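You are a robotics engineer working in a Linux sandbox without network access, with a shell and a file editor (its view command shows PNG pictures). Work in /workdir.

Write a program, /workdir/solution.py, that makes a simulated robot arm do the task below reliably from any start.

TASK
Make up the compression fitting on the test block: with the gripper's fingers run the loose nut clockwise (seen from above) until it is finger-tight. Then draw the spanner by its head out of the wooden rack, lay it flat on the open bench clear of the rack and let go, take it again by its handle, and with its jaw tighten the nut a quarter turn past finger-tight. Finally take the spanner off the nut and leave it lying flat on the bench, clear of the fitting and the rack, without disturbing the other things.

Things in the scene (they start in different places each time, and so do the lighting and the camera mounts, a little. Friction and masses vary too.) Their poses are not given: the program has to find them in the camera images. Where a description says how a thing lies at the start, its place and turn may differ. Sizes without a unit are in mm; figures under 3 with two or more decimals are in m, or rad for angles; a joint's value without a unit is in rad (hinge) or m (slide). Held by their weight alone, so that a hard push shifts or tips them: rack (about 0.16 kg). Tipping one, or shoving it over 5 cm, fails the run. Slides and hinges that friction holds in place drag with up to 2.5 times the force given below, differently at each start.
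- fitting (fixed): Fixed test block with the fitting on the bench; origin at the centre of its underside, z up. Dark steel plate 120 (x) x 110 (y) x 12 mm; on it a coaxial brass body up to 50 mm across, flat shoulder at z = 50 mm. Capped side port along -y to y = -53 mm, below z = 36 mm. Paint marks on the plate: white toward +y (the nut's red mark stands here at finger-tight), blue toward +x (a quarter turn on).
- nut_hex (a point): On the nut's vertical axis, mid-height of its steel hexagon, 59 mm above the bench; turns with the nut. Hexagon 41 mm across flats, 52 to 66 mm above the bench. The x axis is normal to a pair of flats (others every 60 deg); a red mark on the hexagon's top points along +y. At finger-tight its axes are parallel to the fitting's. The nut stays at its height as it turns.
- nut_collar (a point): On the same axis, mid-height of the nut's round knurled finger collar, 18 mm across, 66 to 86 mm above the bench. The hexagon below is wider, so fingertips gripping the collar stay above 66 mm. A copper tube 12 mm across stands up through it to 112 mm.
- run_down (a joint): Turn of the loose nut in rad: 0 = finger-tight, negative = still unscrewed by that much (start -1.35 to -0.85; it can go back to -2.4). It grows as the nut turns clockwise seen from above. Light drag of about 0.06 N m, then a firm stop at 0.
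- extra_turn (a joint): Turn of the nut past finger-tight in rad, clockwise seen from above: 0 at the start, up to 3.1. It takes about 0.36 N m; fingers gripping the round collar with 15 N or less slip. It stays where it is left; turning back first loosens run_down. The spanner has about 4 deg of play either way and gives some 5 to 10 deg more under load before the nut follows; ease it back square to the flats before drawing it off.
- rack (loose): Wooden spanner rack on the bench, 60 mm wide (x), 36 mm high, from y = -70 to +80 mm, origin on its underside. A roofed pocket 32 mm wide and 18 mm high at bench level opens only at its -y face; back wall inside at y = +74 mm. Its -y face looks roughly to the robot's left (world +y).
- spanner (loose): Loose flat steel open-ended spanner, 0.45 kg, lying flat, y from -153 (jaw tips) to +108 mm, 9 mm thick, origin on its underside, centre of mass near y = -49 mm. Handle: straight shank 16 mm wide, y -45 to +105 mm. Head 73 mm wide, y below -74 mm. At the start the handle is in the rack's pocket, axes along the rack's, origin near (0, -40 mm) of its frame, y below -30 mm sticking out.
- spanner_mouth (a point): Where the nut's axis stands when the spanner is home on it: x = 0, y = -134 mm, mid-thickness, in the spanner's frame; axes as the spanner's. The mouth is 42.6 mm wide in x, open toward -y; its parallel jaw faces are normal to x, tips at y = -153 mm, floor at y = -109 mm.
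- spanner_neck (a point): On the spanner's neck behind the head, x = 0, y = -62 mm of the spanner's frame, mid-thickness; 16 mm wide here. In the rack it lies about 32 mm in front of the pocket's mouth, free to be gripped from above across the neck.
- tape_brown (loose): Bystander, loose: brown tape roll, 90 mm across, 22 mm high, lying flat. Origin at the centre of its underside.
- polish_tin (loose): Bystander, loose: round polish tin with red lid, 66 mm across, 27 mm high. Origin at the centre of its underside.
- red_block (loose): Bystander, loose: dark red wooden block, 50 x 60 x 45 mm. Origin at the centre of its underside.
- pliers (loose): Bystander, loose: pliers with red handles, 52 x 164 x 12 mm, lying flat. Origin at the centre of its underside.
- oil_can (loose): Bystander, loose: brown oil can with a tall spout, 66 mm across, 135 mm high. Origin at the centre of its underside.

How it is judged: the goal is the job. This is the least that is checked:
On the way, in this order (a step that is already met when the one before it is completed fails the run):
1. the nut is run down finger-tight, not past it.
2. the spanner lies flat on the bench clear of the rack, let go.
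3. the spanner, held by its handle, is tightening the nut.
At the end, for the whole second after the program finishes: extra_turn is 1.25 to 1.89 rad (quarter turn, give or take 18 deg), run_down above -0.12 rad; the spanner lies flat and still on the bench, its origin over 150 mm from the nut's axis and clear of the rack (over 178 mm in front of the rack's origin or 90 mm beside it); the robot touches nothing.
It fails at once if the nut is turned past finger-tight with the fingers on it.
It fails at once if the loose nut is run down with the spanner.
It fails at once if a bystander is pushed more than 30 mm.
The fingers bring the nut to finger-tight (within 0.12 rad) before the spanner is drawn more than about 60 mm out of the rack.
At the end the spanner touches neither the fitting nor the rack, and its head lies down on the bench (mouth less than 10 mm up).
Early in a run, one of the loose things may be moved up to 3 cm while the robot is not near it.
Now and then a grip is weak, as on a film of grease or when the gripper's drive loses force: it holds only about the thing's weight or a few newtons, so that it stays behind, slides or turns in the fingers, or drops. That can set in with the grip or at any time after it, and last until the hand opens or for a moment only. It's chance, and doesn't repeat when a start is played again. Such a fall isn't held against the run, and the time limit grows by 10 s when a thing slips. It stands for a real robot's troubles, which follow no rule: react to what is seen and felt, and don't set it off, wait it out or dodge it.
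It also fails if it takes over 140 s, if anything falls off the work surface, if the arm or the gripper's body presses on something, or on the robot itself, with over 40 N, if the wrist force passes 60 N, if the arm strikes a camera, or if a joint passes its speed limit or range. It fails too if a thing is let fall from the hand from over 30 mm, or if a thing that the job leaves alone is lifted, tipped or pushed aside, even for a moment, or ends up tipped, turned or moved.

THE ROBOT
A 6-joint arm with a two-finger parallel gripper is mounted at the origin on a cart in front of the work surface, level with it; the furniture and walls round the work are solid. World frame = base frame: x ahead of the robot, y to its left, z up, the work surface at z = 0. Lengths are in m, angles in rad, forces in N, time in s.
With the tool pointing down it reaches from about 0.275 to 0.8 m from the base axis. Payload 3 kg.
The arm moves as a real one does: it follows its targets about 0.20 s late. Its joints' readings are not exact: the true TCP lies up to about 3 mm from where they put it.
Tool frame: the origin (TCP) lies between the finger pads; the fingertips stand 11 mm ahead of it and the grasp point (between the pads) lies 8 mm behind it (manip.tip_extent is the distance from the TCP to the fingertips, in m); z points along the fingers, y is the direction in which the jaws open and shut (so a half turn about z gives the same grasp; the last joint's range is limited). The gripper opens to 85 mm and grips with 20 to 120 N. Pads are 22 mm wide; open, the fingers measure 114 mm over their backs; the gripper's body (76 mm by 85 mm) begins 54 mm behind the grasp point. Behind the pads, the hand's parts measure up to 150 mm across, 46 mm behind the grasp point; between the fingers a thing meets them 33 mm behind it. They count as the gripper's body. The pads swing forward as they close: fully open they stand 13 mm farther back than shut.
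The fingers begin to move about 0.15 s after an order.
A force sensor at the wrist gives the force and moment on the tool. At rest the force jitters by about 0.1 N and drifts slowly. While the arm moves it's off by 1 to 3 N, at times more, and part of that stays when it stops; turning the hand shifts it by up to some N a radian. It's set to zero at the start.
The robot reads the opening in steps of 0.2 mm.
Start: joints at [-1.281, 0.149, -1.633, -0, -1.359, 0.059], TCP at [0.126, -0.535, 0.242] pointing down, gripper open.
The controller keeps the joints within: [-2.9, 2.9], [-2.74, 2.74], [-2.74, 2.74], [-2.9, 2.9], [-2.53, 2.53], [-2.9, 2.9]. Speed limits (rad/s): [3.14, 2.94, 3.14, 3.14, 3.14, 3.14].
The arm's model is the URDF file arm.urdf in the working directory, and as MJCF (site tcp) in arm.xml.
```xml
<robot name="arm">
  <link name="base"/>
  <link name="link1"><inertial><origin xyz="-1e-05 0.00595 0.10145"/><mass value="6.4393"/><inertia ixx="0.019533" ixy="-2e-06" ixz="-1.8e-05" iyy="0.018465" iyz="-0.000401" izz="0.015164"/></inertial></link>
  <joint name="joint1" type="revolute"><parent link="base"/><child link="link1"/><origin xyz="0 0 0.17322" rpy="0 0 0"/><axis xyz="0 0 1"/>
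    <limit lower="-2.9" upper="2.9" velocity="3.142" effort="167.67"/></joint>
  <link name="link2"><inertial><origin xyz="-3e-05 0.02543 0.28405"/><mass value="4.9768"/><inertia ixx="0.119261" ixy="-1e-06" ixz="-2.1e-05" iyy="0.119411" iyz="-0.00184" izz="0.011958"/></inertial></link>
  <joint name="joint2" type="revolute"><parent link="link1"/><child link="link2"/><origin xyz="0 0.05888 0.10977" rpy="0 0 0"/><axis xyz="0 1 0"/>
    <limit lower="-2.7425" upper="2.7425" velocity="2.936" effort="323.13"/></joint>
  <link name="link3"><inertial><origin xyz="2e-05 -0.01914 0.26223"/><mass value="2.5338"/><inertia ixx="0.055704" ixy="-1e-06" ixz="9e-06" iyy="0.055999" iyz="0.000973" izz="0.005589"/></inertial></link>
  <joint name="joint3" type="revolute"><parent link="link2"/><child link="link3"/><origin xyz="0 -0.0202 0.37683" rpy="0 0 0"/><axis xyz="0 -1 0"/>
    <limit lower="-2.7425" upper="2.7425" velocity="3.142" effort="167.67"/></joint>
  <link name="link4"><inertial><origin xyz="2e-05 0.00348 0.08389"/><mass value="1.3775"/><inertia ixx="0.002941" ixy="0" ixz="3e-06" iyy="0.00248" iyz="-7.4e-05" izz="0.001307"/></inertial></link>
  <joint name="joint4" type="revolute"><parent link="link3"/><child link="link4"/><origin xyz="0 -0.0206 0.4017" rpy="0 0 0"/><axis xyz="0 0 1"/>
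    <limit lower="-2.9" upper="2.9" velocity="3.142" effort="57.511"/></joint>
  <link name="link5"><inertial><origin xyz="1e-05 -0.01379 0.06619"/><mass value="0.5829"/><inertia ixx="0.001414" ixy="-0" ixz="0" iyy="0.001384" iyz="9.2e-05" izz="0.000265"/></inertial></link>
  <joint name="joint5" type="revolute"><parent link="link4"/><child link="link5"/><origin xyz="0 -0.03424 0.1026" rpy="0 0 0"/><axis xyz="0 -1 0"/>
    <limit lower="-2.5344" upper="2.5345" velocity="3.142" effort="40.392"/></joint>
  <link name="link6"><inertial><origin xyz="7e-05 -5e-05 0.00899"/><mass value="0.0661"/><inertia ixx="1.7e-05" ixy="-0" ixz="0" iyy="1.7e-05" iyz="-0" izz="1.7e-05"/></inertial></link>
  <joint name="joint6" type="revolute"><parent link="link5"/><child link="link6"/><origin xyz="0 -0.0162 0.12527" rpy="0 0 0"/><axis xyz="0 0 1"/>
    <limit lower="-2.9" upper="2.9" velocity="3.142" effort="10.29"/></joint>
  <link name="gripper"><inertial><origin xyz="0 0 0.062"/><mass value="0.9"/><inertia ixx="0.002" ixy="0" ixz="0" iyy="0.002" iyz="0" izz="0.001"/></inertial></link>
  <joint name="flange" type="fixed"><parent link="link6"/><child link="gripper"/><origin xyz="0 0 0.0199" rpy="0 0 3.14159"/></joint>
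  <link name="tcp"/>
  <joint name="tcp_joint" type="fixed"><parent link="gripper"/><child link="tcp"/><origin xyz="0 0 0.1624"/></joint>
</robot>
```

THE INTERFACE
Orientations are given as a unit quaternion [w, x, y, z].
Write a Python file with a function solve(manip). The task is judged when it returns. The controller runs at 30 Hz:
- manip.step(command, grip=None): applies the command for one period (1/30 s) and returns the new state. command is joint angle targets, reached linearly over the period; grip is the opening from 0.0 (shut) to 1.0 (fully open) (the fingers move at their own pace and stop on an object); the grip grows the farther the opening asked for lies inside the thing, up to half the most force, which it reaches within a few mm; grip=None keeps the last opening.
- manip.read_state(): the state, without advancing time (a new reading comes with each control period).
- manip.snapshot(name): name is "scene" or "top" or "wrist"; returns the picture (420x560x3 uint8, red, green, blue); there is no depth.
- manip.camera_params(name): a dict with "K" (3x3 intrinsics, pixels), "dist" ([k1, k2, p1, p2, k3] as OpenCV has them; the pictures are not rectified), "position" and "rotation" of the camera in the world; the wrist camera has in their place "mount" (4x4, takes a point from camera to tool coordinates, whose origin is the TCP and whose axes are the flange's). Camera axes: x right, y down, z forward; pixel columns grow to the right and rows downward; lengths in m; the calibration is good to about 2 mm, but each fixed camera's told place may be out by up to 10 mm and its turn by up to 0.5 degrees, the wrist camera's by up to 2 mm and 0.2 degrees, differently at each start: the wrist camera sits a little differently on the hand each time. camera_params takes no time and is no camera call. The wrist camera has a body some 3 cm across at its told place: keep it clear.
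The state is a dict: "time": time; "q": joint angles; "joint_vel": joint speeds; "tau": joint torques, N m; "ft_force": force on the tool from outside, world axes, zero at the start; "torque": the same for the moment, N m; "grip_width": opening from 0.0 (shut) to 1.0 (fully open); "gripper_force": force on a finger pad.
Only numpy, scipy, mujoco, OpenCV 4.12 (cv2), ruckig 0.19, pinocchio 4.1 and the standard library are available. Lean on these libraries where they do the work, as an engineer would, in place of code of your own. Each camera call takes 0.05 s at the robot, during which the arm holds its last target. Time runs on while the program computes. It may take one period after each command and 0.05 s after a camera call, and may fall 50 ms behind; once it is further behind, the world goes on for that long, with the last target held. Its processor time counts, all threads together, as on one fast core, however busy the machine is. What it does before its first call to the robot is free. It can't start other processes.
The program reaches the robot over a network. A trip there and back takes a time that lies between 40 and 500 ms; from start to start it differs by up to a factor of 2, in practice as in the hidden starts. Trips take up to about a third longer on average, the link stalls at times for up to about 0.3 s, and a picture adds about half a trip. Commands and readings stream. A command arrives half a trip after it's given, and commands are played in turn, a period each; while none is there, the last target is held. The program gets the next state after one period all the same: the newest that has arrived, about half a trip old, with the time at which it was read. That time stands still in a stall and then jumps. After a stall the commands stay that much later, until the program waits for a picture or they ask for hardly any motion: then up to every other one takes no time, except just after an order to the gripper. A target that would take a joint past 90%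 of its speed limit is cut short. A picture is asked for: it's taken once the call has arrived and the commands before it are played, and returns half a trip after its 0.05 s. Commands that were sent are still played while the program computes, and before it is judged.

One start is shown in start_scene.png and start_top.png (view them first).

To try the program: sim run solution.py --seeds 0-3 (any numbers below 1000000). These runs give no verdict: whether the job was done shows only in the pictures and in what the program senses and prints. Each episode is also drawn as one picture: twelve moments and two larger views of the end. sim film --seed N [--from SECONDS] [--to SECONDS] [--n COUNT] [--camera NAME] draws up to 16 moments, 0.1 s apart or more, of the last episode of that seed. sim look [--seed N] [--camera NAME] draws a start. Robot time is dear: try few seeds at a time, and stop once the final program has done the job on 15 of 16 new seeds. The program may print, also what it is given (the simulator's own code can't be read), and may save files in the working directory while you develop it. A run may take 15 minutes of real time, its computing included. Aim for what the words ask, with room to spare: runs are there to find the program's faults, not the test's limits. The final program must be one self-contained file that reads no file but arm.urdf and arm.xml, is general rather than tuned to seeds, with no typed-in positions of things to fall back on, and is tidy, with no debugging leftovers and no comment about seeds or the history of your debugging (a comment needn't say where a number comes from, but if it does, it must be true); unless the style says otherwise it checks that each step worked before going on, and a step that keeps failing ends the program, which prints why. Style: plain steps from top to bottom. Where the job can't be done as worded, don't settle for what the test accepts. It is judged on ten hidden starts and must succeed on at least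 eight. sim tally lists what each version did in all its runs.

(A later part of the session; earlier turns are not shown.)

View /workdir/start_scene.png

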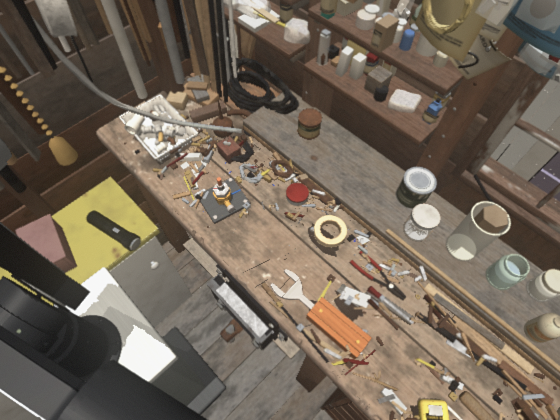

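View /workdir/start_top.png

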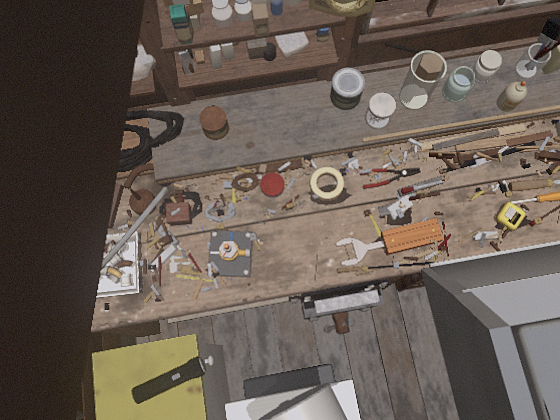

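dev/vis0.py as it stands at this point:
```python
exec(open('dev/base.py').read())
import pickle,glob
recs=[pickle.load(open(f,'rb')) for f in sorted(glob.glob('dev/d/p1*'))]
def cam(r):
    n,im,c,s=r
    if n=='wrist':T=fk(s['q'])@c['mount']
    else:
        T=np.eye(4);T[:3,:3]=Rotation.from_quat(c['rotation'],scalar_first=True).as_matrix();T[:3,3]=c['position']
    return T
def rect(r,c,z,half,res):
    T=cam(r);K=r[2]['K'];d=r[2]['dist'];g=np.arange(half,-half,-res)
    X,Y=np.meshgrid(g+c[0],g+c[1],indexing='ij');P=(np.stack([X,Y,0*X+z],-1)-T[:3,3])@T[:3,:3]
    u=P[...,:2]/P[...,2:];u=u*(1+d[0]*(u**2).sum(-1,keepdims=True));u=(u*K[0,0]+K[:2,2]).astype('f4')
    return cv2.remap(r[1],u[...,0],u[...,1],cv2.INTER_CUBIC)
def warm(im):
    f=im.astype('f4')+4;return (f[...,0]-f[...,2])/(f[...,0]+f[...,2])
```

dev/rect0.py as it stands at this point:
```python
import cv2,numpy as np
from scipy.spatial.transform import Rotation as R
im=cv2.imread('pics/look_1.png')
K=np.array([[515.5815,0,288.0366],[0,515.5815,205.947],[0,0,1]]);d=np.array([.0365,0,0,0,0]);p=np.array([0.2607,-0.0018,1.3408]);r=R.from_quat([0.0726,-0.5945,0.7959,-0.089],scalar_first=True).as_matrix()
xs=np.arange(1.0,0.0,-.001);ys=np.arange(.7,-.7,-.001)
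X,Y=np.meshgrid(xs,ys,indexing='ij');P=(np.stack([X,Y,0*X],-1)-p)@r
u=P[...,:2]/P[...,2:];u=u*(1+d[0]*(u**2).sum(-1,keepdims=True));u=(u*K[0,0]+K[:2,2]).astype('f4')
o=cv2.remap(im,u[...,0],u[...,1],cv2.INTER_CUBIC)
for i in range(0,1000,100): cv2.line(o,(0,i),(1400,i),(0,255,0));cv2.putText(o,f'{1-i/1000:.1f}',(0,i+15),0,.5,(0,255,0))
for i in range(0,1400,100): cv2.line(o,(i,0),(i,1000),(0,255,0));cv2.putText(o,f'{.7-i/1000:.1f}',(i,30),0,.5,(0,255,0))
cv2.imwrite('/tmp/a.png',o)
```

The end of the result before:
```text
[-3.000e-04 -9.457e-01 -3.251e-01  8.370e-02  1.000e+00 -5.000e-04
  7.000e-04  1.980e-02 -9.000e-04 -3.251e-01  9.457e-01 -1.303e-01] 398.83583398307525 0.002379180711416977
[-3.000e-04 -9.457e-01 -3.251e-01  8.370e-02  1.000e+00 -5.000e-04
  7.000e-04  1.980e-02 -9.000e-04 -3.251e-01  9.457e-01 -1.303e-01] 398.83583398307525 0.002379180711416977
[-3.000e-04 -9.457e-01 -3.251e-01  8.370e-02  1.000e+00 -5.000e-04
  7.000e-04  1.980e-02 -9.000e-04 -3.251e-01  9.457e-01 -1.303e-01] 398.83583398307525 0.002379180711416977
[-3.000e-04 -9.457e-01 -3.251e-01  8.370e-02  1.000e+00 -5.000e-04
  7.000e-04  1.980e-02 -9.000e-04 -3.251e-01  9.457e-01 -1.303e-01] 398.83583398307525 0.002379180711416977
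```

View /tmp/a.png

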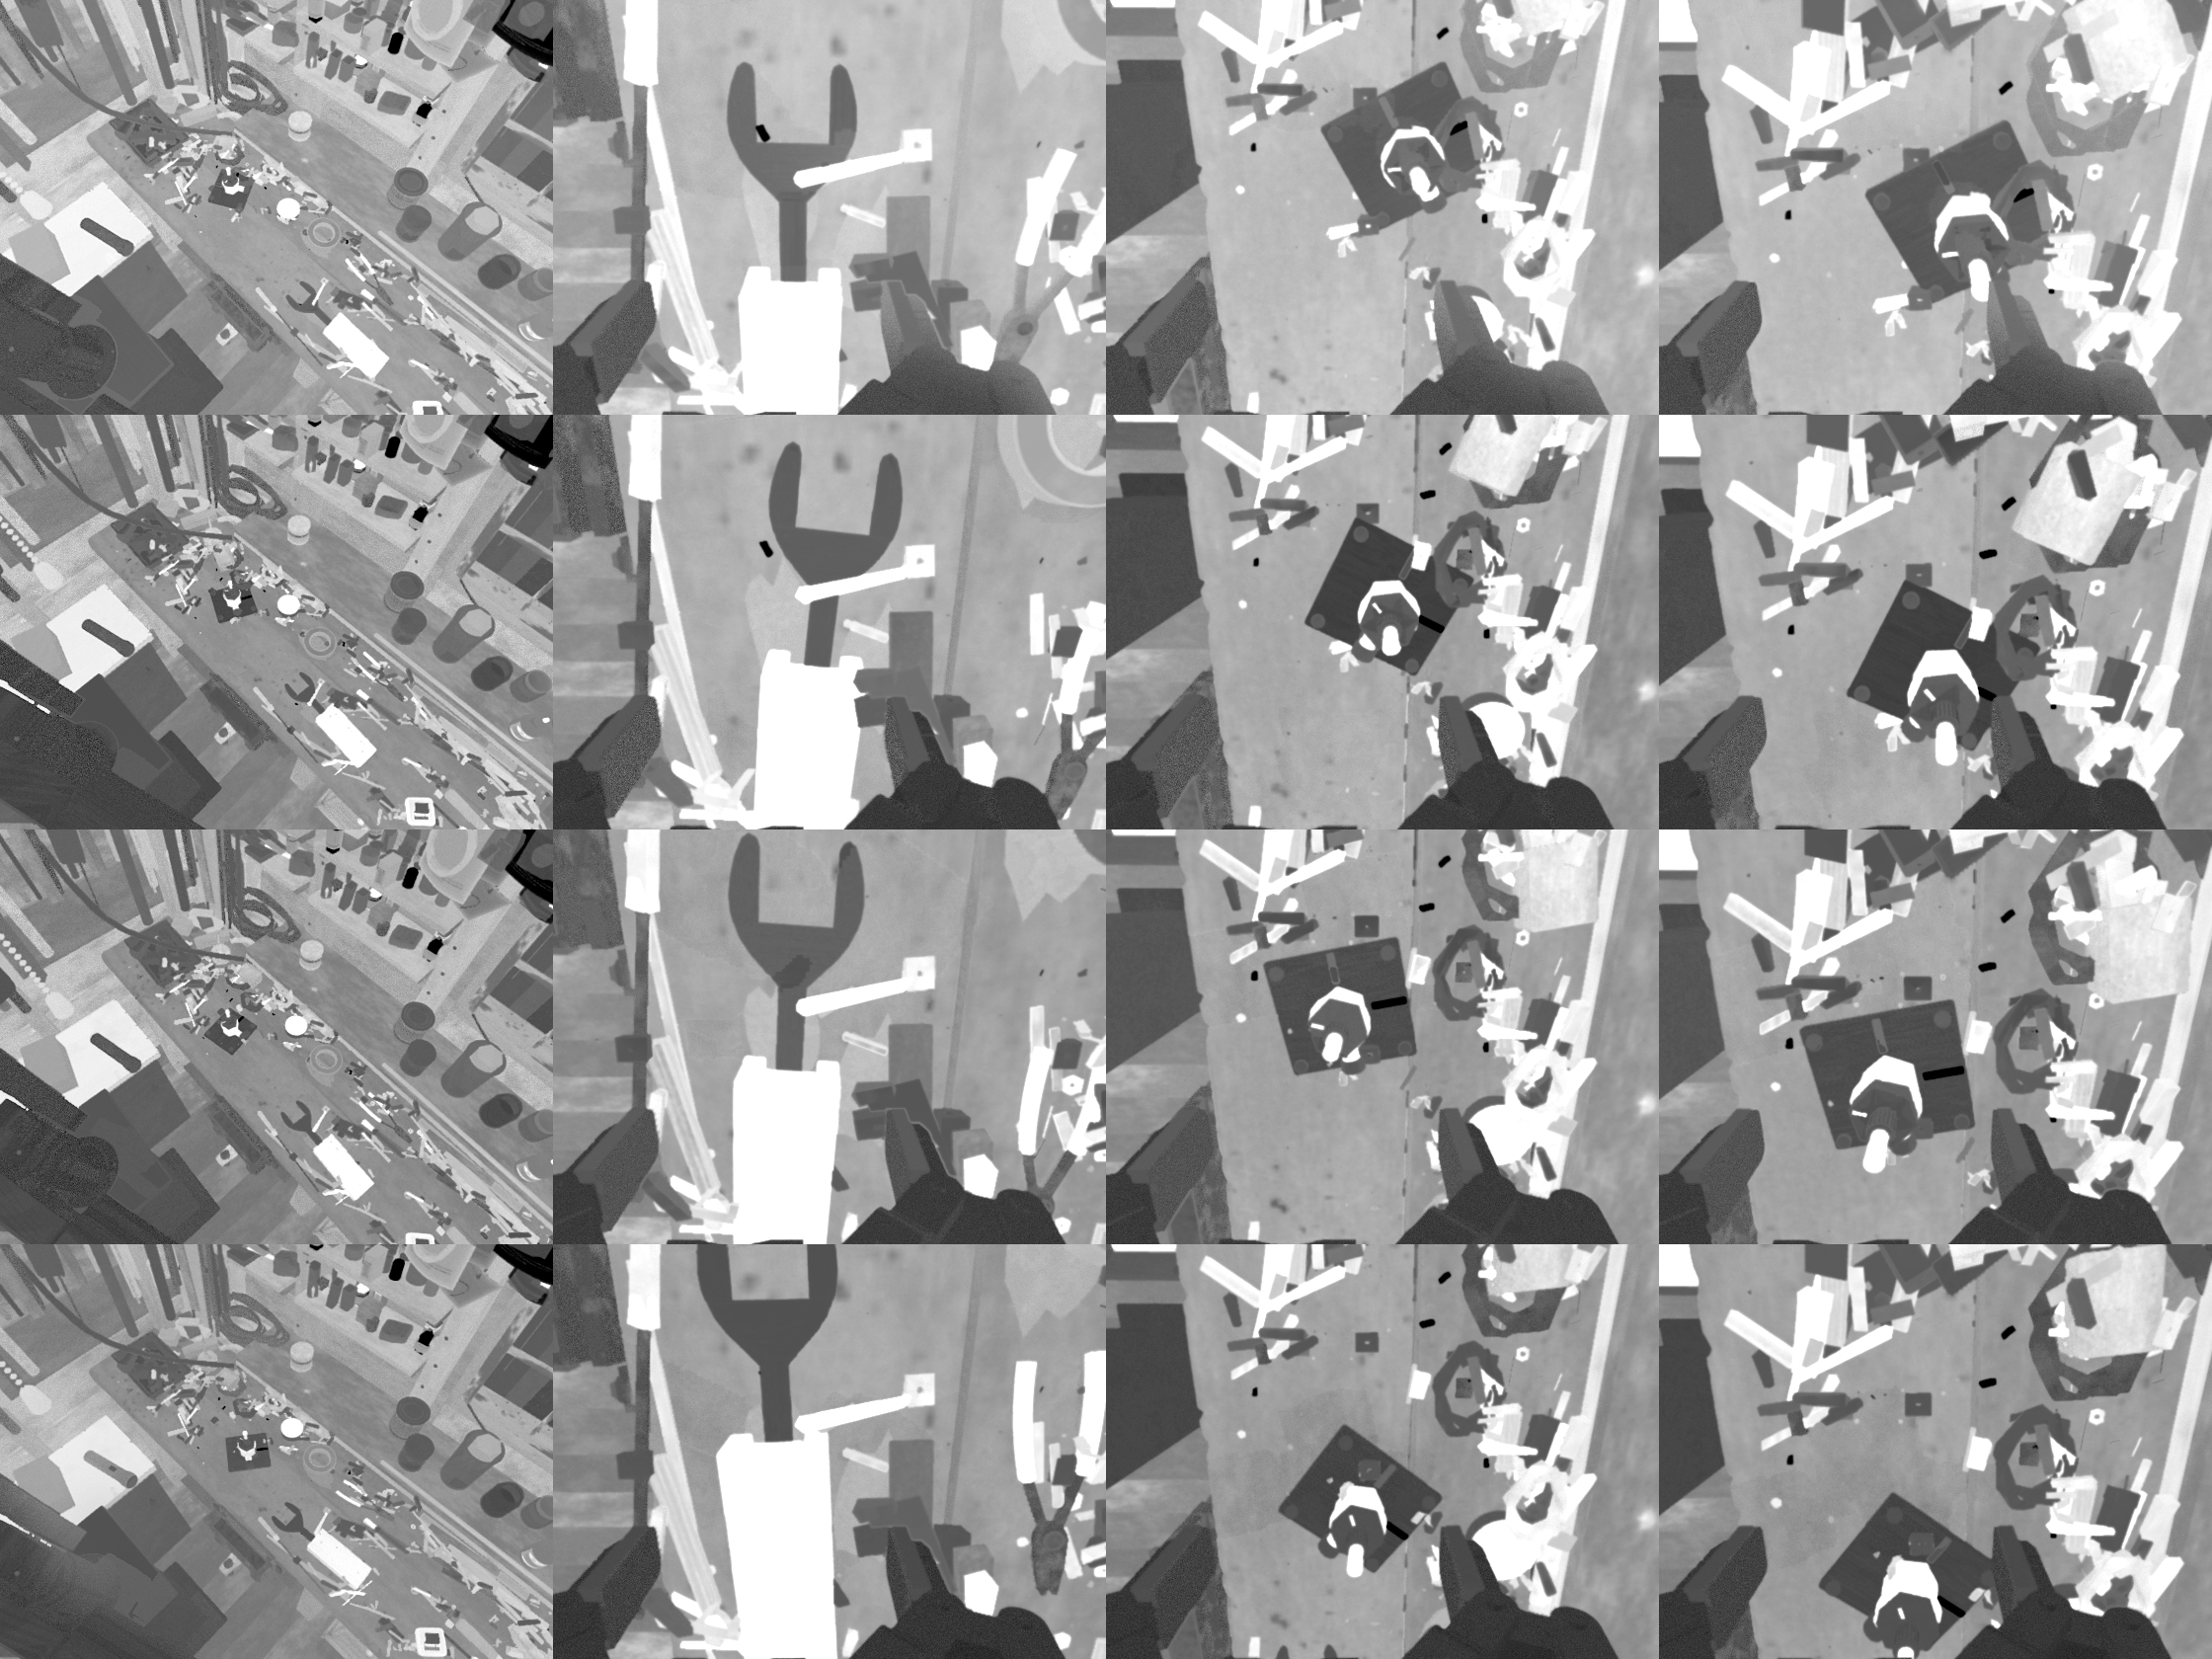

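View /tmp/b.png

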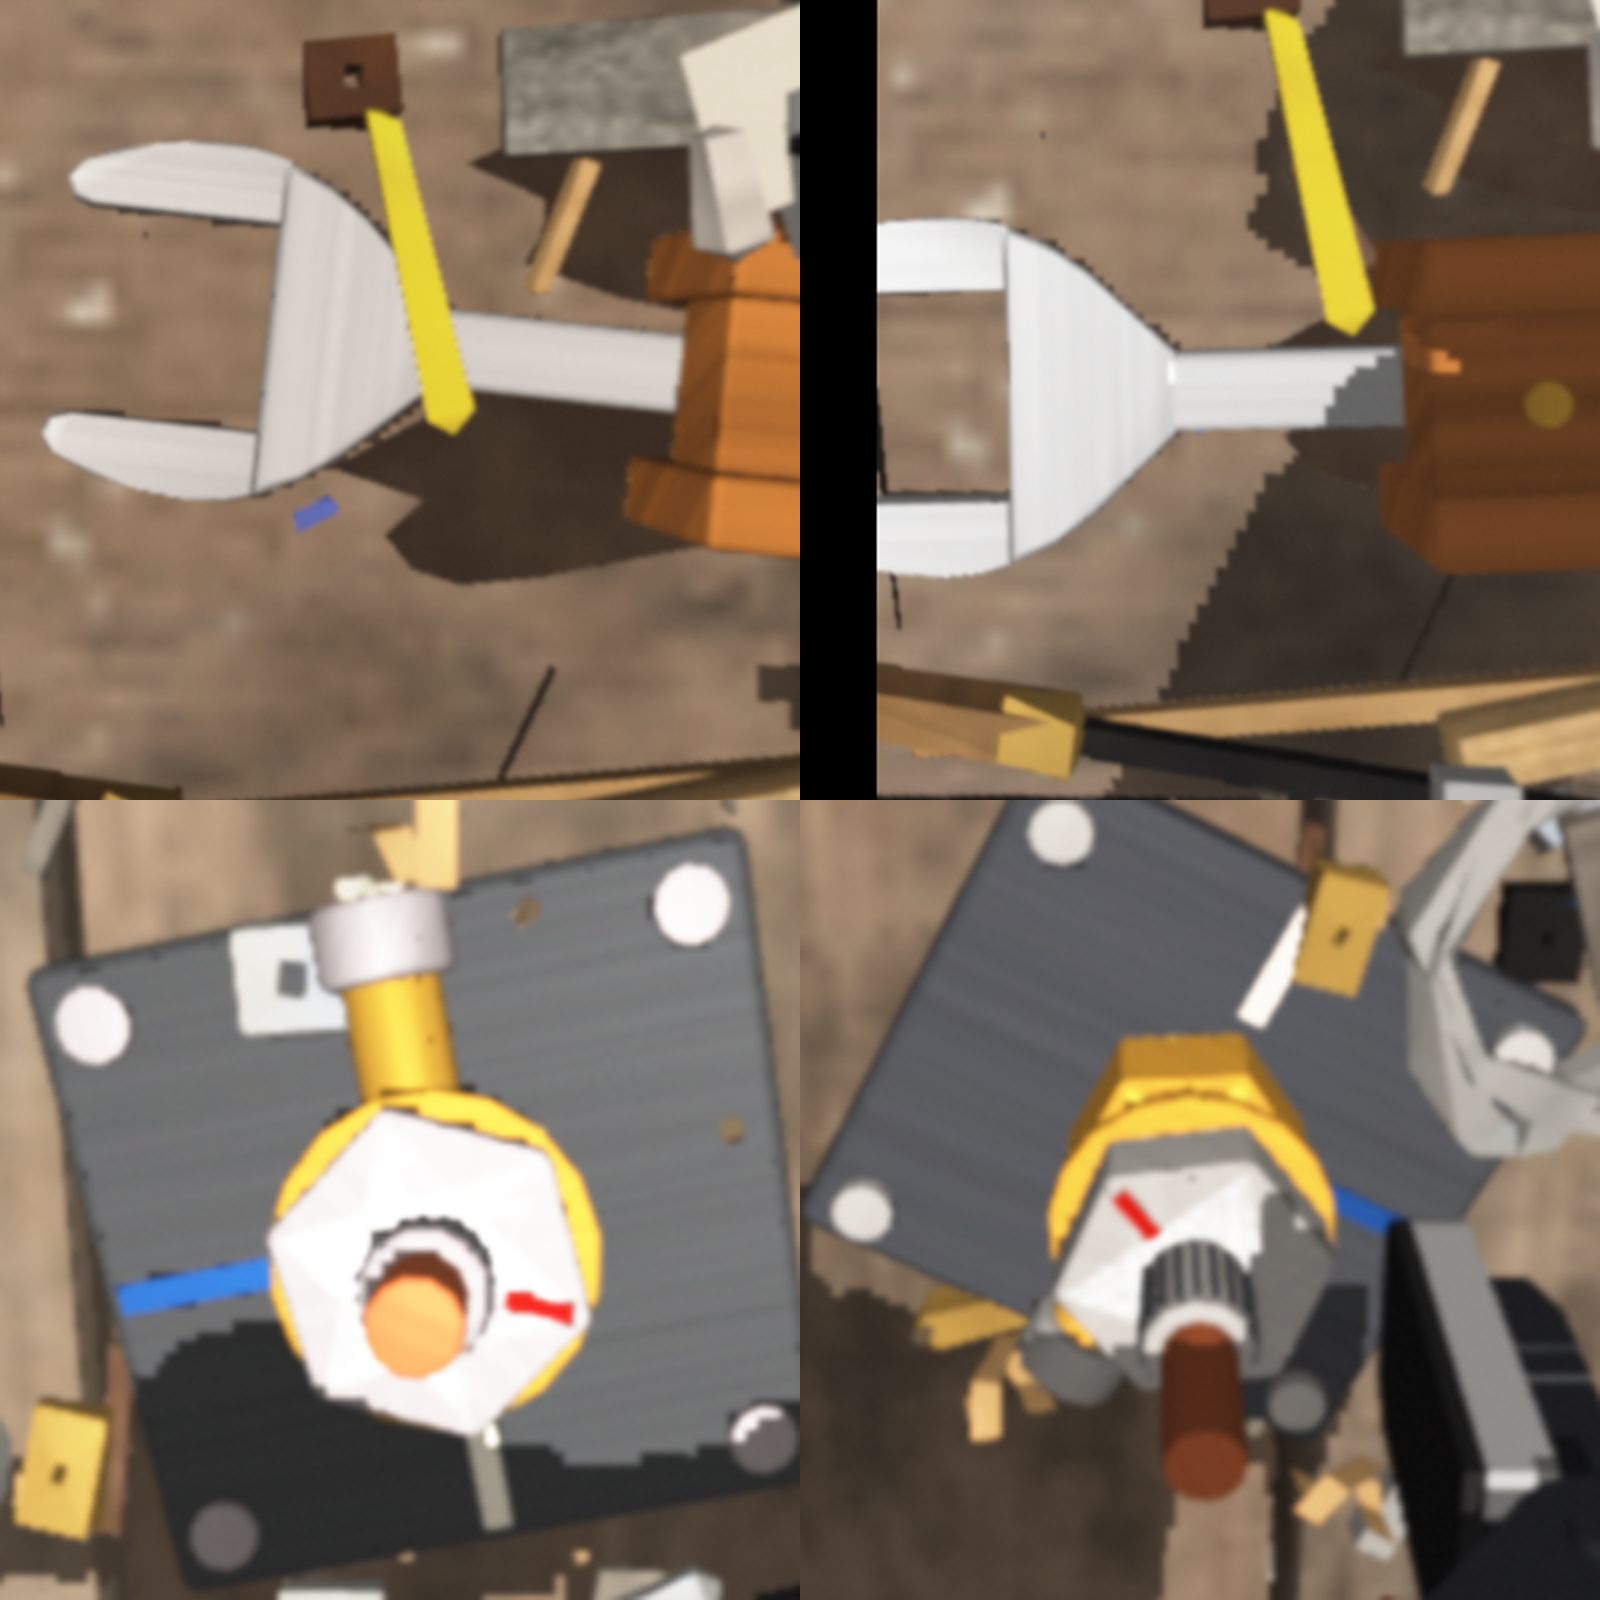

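```bash
cd /workdir; cat > dev/p_head.py <<'E'
"""Make up a compression fitting: run the nut down by hand, then give it a quarter turn with the spanner.

Things are found by colour: steel is neutral and wood and brass are warm, in shadow as in light.
Lengths are in m and angles in rad; a yaw is counter-clockwise seen from above.
"""
from collections import deque

import cv2
import mujoco
import numpy as np
from ruckig import InputParameter, Ruckig, Trajectory
from scipy.optimize import least_squares
from scipy.spatial.transform import Rotation

cv2.setNumThreads(1)

MM = 1e-3
DEG = np.pi / 180
PERIOD = 1 / 30

# Shapes, each in its own frame. Outlines run counter-clockwise.
PLATE = np.array([(60, -55), (60, 55), (-60, 55), (-60, -55)]) * MM
PLATE_TOP = 12 * MM
HEXAGON = np.array([(np.cos(a), np.sin(a)) for a in np.arange(30, 390, 60) * DEG]) * 20.5 * MM / np.cos(30 * DEG)
HEXAGON_Z = (52 * MM, 66 * MM)
RACK = np.array([(30, -70), (30, 80), (-30, 80), (-30, -70)]) * MM
RACK_TOP = 36 * MM
HALF_SPANNER = np.array([(21.3, -109), (21.3, -147), (25, -153), (28.5, -150), (33.3, -140), (36, -130),
                         (36.5, -120), (34, -109), (27.5, -97), (18.5, -86), (8, -74.5), (8, 105)]) * MM
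SPANNER = np.vstack([HALF_SPANNER, HALF_SPANNER[::-1] * (-1, 1)])
SPANNER_TOP = 9 * MM
E
cat > dev/p_vision.py <<'E'


class Failed(Exception):
    """A step of the job could not be done."""


# ---------------------------------------------------------------- geometry

def frame(x=0.0, y=0.0, z=0.0, yaw=0.0, tilt=0.0):
    """A pose; the tilt is about its own x axis."""
    pose = np.eye(4)
    pose[:3, :3] = Rotation.from_euler("xz", [tilt, yaw]).as_matrix()
    pose[:3, 3] = x, y, z
    return pose


def apply(pose, points):
    return np.asarray(points) @ pose[:3, :3].T + pose[:3, 3]


def inv(pose):
    return np.linalg.inv(pose)


def yaw_of(pose):
    return np.arctan2(pose[1, 0], pose[0, 0])


def wrap(angle, period=2 * np.pi):
    return (angle + period / 2) % period - period / 2


def raised(pose, height):
    return frame(z=height) @ pose


def swung(pose, centre, angle):
    """The pose turned about the vertical axis through centre."""
    return frame(*centre[:2], yaw=angle) @ frame(*-centre[:2]) @ pose


# ---------------------------------------------------------------- vision

class View:
    """A picture with the camera's pose in the world."""

    def __init__(self, image, params, pose):
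        self.K, self.dist, self.pose = params["K"], params["dist"], pose
        red, green, blue = cv2.split(image.astype(np.float32) + 4)
        self.warm = (red - blue) / (red + blue)
        self.red = (red - green) / (red + green)
        self.grey = np.clip((0.16 - self.warm) / 0.14, 0, 1)
        self.orange = np.clip((self.warm - 0.25) / 0.15, 0, 1)

    def project(self, points):
        local = apply(inv(self.pose), points)
        x, y = local[..., 0] / local[..., 2], local[..., 1] / local[..., 2]
        k1, k2, p1, p2, k3 = self.dist
        r2 = x * x + y * y
        radial = 1 + r2 * (k1 + r2 * (k2 + r2 * k3))
        u = x * radial + 2 * p1 * x * y + p2 * (r2 + 2 * x * x)
        v = y * radial + 2 * p2 * x * y + p1 * (r2 + 2 * y * y)
        return np.stack([u, v], -1) * np.diag(self.K)[:2] + self.K[:2, 2]

    def sample(self, channel, points, outside=np.nan):
        """The channel's values at a two-dimensional array of world points."""
        pixels = self.project(points).astype(np.float32)
        return cv2.remap(channel, pixels, None, cv2.INTER_LINEAR, borderValue=outside)


def grid(centre, half, step, z=0.0):
    """Points of a level square, x along the columns and y along the rows."""
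    ticks = np.arange(-round(half / step), round(half / step) + 1) * step
    x, y = np.meshgrid(centre[0] + ticks, centre[1] + ticks)
    return np.stack([x, y, np.full_like(x, z)], -1)


def search(view, channel, outline, z, centre, half, step, yaws, rim):
    """Pose and contrast of the place where the outline best encloses high values, with low ones on a rim round it."""
    points = grid(centre, half, step, z)
    plan = view.sample(channel, points, outside=0.3)
    middle = (outline.min(0) + outline.max(0)) / 2
    size = int((np.linalg.norm(outline - middle, axis=1).max() + rim) / step) + 1
    disc = cv2.getStructuringElement(cv2.MORPH_ELLIPSE, (2 * round(rim / step) + 1,) * 2)
    best = None, -np.inf
    for yaw in yaws:
        corners = (outline - middle) @ frame(yaw=yaw)[:2, :2].T / step + size
        inside = cv2.fillPoly(np.zeros((2 * size + 1,) * 2, np.float32), [np.int32(corners * 16)], 1, shift=4)
        around = cv2.dilate(inside, disc) - inside
        score = cv2.filter2D(plan, -1, inside / inside.sum() - around / around.sum())
        _, peak, _, (column, row) = cv2.minMaxLoc(score)
        if peak > best[1]:
            best = frame(*points[row, column, :2], yaw=yaw) @ frame(*-middle), peak
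    return best


def fit(view, channel, outline, heights, pose, reaches, free=(0, 1, 3), spacing=2 * MM):
    """Refine the pose of an upright prism from its silhouette, across which the channel falls.

    free picks from the arguments of frame(). Also returns the share of the outline in view that was matched.
    """
    points, normals = [], []
    for start, end in zip(outline, np.roll(outline, -1, 0)):
        length = np.linalg.norm(end - start)
        count = max(1, round(length / spacing))
        points += [start + (end - start) * (i + 0.5) / count for i in range(count)]
        normals += [((end - start)[1] / length, (start - end)[0] / length, 0)] * count
    points, normals = np.array(points), np.array(normals)

    def moved(values):
        change = np.zeros(5)
        change[list(free)] = values
        return pose @ frame(*change)

    for reach in reaches:
        eye = apply(inv(pose), view.pose[:3, 3])
        facing = ((eye[:2] - points) * normals[:, :2]).sum(1) > 0
        rim = np.c_[points, np.where(facing, *heights)]
        offsets = np.linspace(-reach, reach, 41)
        rays = apply(pose, rim[:, None] + offsets[:, None] * normals[:, None])
        profile = view.sample(channel, rays)
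        in_view = np.isfinite(profile).all(1)
        fall = np.nan_to_num(profile[:, :-1] - profile[:, 1:]).clip(0)
        fall = cv2.GaussianBlur(fall, (0, 0), sigmaX=2, sigmaY=1e-3)
        near_peak = np.abs(np.arange(40) - fall.argmax(1)[:, None]) <= max(4, 24 * MM / reach)
        weight = fall * near_peak
        found = in_view & (weight.sum(1) > 0.3)
        if found.sum() < 12:
            return pose, 0.0
        shift = weight[found] @ (offsets[1:] + offsets[:-1]) / 2 / weight[found].sum(1)
        edge = rim[found] + shift[:, None] * normals[found]
        seen = view.project(apply(pose, edge))
        along = view.project(apply(pose, edge + np.cross(normals[found], (0, 0, MM)))) - seen
        across = along[:, ::-1] * (1, -1) / np.linalg.norm(along, axis=1, keepdims=True)
        result = least_squares(lambda v: ((view.project(apply(moved(v), rim[found])) - seen) * across).sum(1),
                               np.zeros(len(free)), loss="cauchy", f_scale=max(0.7, reach / (4 * MM)),
                               x_scale="jac", max_nfev=12)
        pose = moved(result.x)
    return pose, (np.abs(result.fun) < 2).sum() / in_view.sum()


def spot_fitting(view):
    """Rough place of the nut in a wide view: brass standing in the middle of a grey plate."""
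    step = 4 * MM
    points = grid(REACH_CENTRE, REACH_HALF, step, PLATE_TOP)
    radius = np.linalg.norm(grid((0, 0), 0.11, step), axis=-1)

    def mean(channel, z, inner, outer):
        ring = ((radius >= inner) & (radius <= outer)).astype(np.float32)
        return cv2.filter2D(view.sample(channel, points + (0, 0, z - PLATE_TOP), 0.0), -1, ring / ring.sum())

    plate = mean(view.grey, PLATE_TOP, 0.035, 0.058) - mean(view.grey, 0, 0.085, 0.11)
    brass = mean(view.orange, 0.04, 0, 0.025)
    score = plate.clip(0) * brass.clip(0, 0.25) * 4 * within_reach(points)
    _, peak, _, (column, row) = cv2.minMaxLoc(score)
    return points[row, column, :2] if peak > 0.15 else None


def spot_rack(view):
    """Rough pose of the rack in a wide view."""
    pose, contrast = search(view, view.orange, RACK, RACK_TOP / 2, REACH_CENTRE, REACH_HALF, 6 * MM,
                            np.arange(130, 231, 10) * DEG, rim=18 * MM)
    return pose if contrast > 0.4 else None


def within_reach(points):
    radius = np.linalg.norm(points[..., :2], axis=-1)
    return (radius > 0.275) & (radius < 0.8)


def measure_plate(view, near):
    """Pose of the fitting in a wrist view."""
    pose, _ = search(view, view.grey, PLATE, PLATE_TOP, near, 0.12, 2 * MM, np.arange(0, 180, 5) * DEG, rim=10 * MM)

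    def marks(candidate):
        """The brass port lies along -y and the blue mark along +x."""
        port = [[(0, -y * MM, 28 * MM) for y in range(27, 41)]]
        blue = [[(x * MM, 0, PLATE_TOP) for x in range(32, 56, 2)]]
        return (view.sample(view.warm, apply(candidate, port), 0.0).mean()
                - view.sample(view.warm, apply(candidate, blue), 0.0).mean())

    pose = max((pose @ frame(yaw=k * np.pi / 2) for k in range(4)), key=marks)
    pose, matched = fit(view, view.grey, PLATE, (0, PLATE_TOP), pose, np.array([9, 5, 2.5]) * MM)
    return pose if matched > 0.35 else None


def measure_nut(view, near):
    """Pose of the nut in a wrist view: the red mark gives its turn roughly and the hexagon's flats give it finely."""
    points = grid(near, 24 * MM, 0.3 * MM, HEXAGON_Z[1])
    radius = np.linalg.norm(points[..., :2] - near, axis=-1)
    red = view.sample(view.red, points, 0.0)
    warm = view.sample(view.warm, points, 0.0)
    mark = (red > 0.3) & (red > 0.85 * warm) & (radius > 11 * MM) & (radius < 23 * MM)
    if mark.sum() < 30:
        return None
    x, y = np.median(points[mark][:, :2] - near, axis=0)
    pose = frame(*near, yaw=np.arctan2(y, x) - np.pi / 2)
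    steel = np.clip((0.45 - view.warm) / 0.4, 0, 1)
    pose, matched = fit(view, steel, HEXAGON, HEXAGON_Z, pose, np.array([4, 2.5, 1.5]) * MM, spacing=MM)
    return pose if matched > 0.3 else None


def measure_spanner(view, expected, length, half, yaws):
    """Pose of the spanner lying flat near where it is expected, from its outline up to y = length."""
    outline = np.minimum(SPANNER, (1, length))
    pose, _ = search(view, view.grey, outline, SPANNER_TOP, apply(expected, (0, -0.08, 0)), half, 2 * MM,
                     yaw_of(expected) + yaws, rim=8 * MM)
    return fit(view, view.grey, outline, (0, SPANNER_TOP), pose, np.array([6, 3, 2]) * MM)
E
cat > dev/t_vis.py <<'E'
import pickle,glob,time
exec(open('dev/base.py').read())
exec(open('dev/p_head.py').read());REACH_CENTRE=(.6,0);REACH_HALF=.7
exec(open('dev/p_vision.py').read())
np.set_printoptions(precision=4,suppress=True)
def mk(r):
    n,im,c,s=r
    if n=='wrist':T=fk(s['q'])@c['mount']
    else:
        T=np.eye(4);T[:3,:3]=Rotation.from_quat(c['rotation'],scalar_first=True).as_matrix();T[:3,3]=c['position']
    v=View(im,c,T);v.im=im.copy();return v
def P(p):return None if p is None else np.r_[p[:3,3]*1e3,yaw_of(p)/DEG].round(1)
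def draw(v,p,o,z):
    if p is not None: cv2.polylines(v.im,[np.int32(v.project(apply(p,np.c_[o,np.full(len(o),z)]))*16)],True,(0,255,0),1,cv2.LINE_AA,4)
rows=[]
for f in sorted(glob.glob('dev/d/p1*')):
    V=[mk(r) for r in pickle.load(open(f,'rb'))]
    t=time.time();n=spot_fitting(V[0]);t1=time.time();r=spot_rack(V[0]);print('scene',n,P(r),t1-t,time.time()-t1,'top',spot_fitting(V[1]),P(spot_rack(V[1])))
    for v in V[2:4]:
        t=time.time();s,m=measure_spanner(v,r@frame(y=-.04),-.03,.13,np.arange(-16,17,4)*DEG);print(' sp',P(s),m,time.time()-t);draw(v,s,SPANNER,.009)
        s,m=fit(v,v.grey,np.minimum(SPANNER,(1,-.03)),(0,.009),s,[.002,.002],free=(0,1,2,3));print('    ',P(s),m)
    for v in V[4:]:
        t=time.time();p=measure_plate(v,n);u=measure_nut(v,p[:2,3]) if p is not None else None;print(' pl',P(p),P(u),time.time()-t);draw(v,p,PLATE,.012);draw(v,u,HEXAGON,.066)
    rows.append(np.hstack([v.im for v in V[3:]]))
cv2.imwrite('/tmp/a.png',np.vstack(rows)[...,::-1])
E
python dev/t_vis.py
```

View /tmp/a.png

```text
scene [0.584 0.092] [ 486. -439.    0.  180.] 0.03529548645019531 0.042387962341308594 top [0.572 0.104] [ 474. -427.    0.  180.]
 sp [ 479.6 -398.6    0.   178.9] 0.9052132701421801 0.023222684860229492
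     [ 479.5 -398.8   -0.6  178.9] 0.9052132701421801
 sp [ 479.4 -398.2    0.   178.9] 0.909952606635071 0.026372671127319336
     [ 479.2 -398.8   -1.5  178.8] 0.9052132701421801
 pl [579.2  91.4   0.   27.4] [577.8  91.2   0.   95.1] 0.07159614562988281
 pl [579.6  91.2   0.   27.5] [577.5  90.9   0.   95.2] 0.0699014663696289
 pl [582.4  92.1   0.   27.4] [581.4  93.4   0.   95.5] 0.07224631309509277
scene [0.552 0.068] [ 486.9 -409.1    0.   170. ] 0.0312502384185791 0.041548967361450195 top [0.568 0.06 ] None
 sp [ 492.3 -382.6    0.   173.4] 0.9146919431279621 0.023007631301879883
     [ 492.2 -382.3    1.7  173.5] 0.933649289099526
 sp [ 492.  -382.7    0.   173.5] 0.8957345971563981 0.022235393524169922
     [ 492.  -382.7   -0.3  173.5] 0.8957345971563981
 pl [560.5  60.4   0.  -27.6] [559.5  58.2   0.   37.3] 0.07130026817321777
 pl [560.8  61.1   0.  -27.5] [559.2  58.4   0.   36.4] 0.07555437088012695
 pl [559.2  61.4   0.  -27.4] [559.   61.5   0.   37.8] 0.06672024726867676
scene [0.516 0.06 ] [ 480.9 -409.1    0.   170. ] 0.030942916870117188 0.041407108306884766 top [0.516 0.056] None
 sp [ 476.  -371.5    0.   175.8] 0.933649289099526 0.022723913192749023
     [ 476.1 -371.3    1.2  175.8] 0.933649289099526
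 sp [ 476.2 -371.4    0.   175.9] 0.9241706161137441 0.023381948471069336
     [ 476.3 -371.4    0.2  175.9] 0.9289099526066351
 pl [520.2  64.6   0.   10.6] [519.   64.8   0.   75.5] 0.06787252426147461
 pl [519.   63.8   0.   10.7] [518.9  64.4   0.   76.3] 0.07043004035949707
 pl [520.8  63.7   0.   10.6] [519.7  64.8   0.   75.6] 0.0692298412322998
scene [ 0.524 -0.024] [ 474. -379.    0.  180.] 0.030524730682373047 0.04020857810974121 top [ 0.536 -0.016] None
 sp [ 473.2 -350.4    0.  -178.6] 1.0 0.02258896827697754
     [ 473.3 -350.1    2.8 -178.7] 1.0
 sp [ 473.3 -350.5    0.  -178.7] 0.9941520467836257 0.021036863327026367
     [ 473.2 -350.5   -0.5 -178.7] 0.9824561403508771
 pl [532.7 -15.4   0.  142. ] [533.3 -15.    0.   14.9] 0.06612277030944824
 pl [532.9 -16.3   0.  -37.9] [533.  -15.3   0.   15.2] 0.06766963005065918
 pl None None 0.05033230781555176
```

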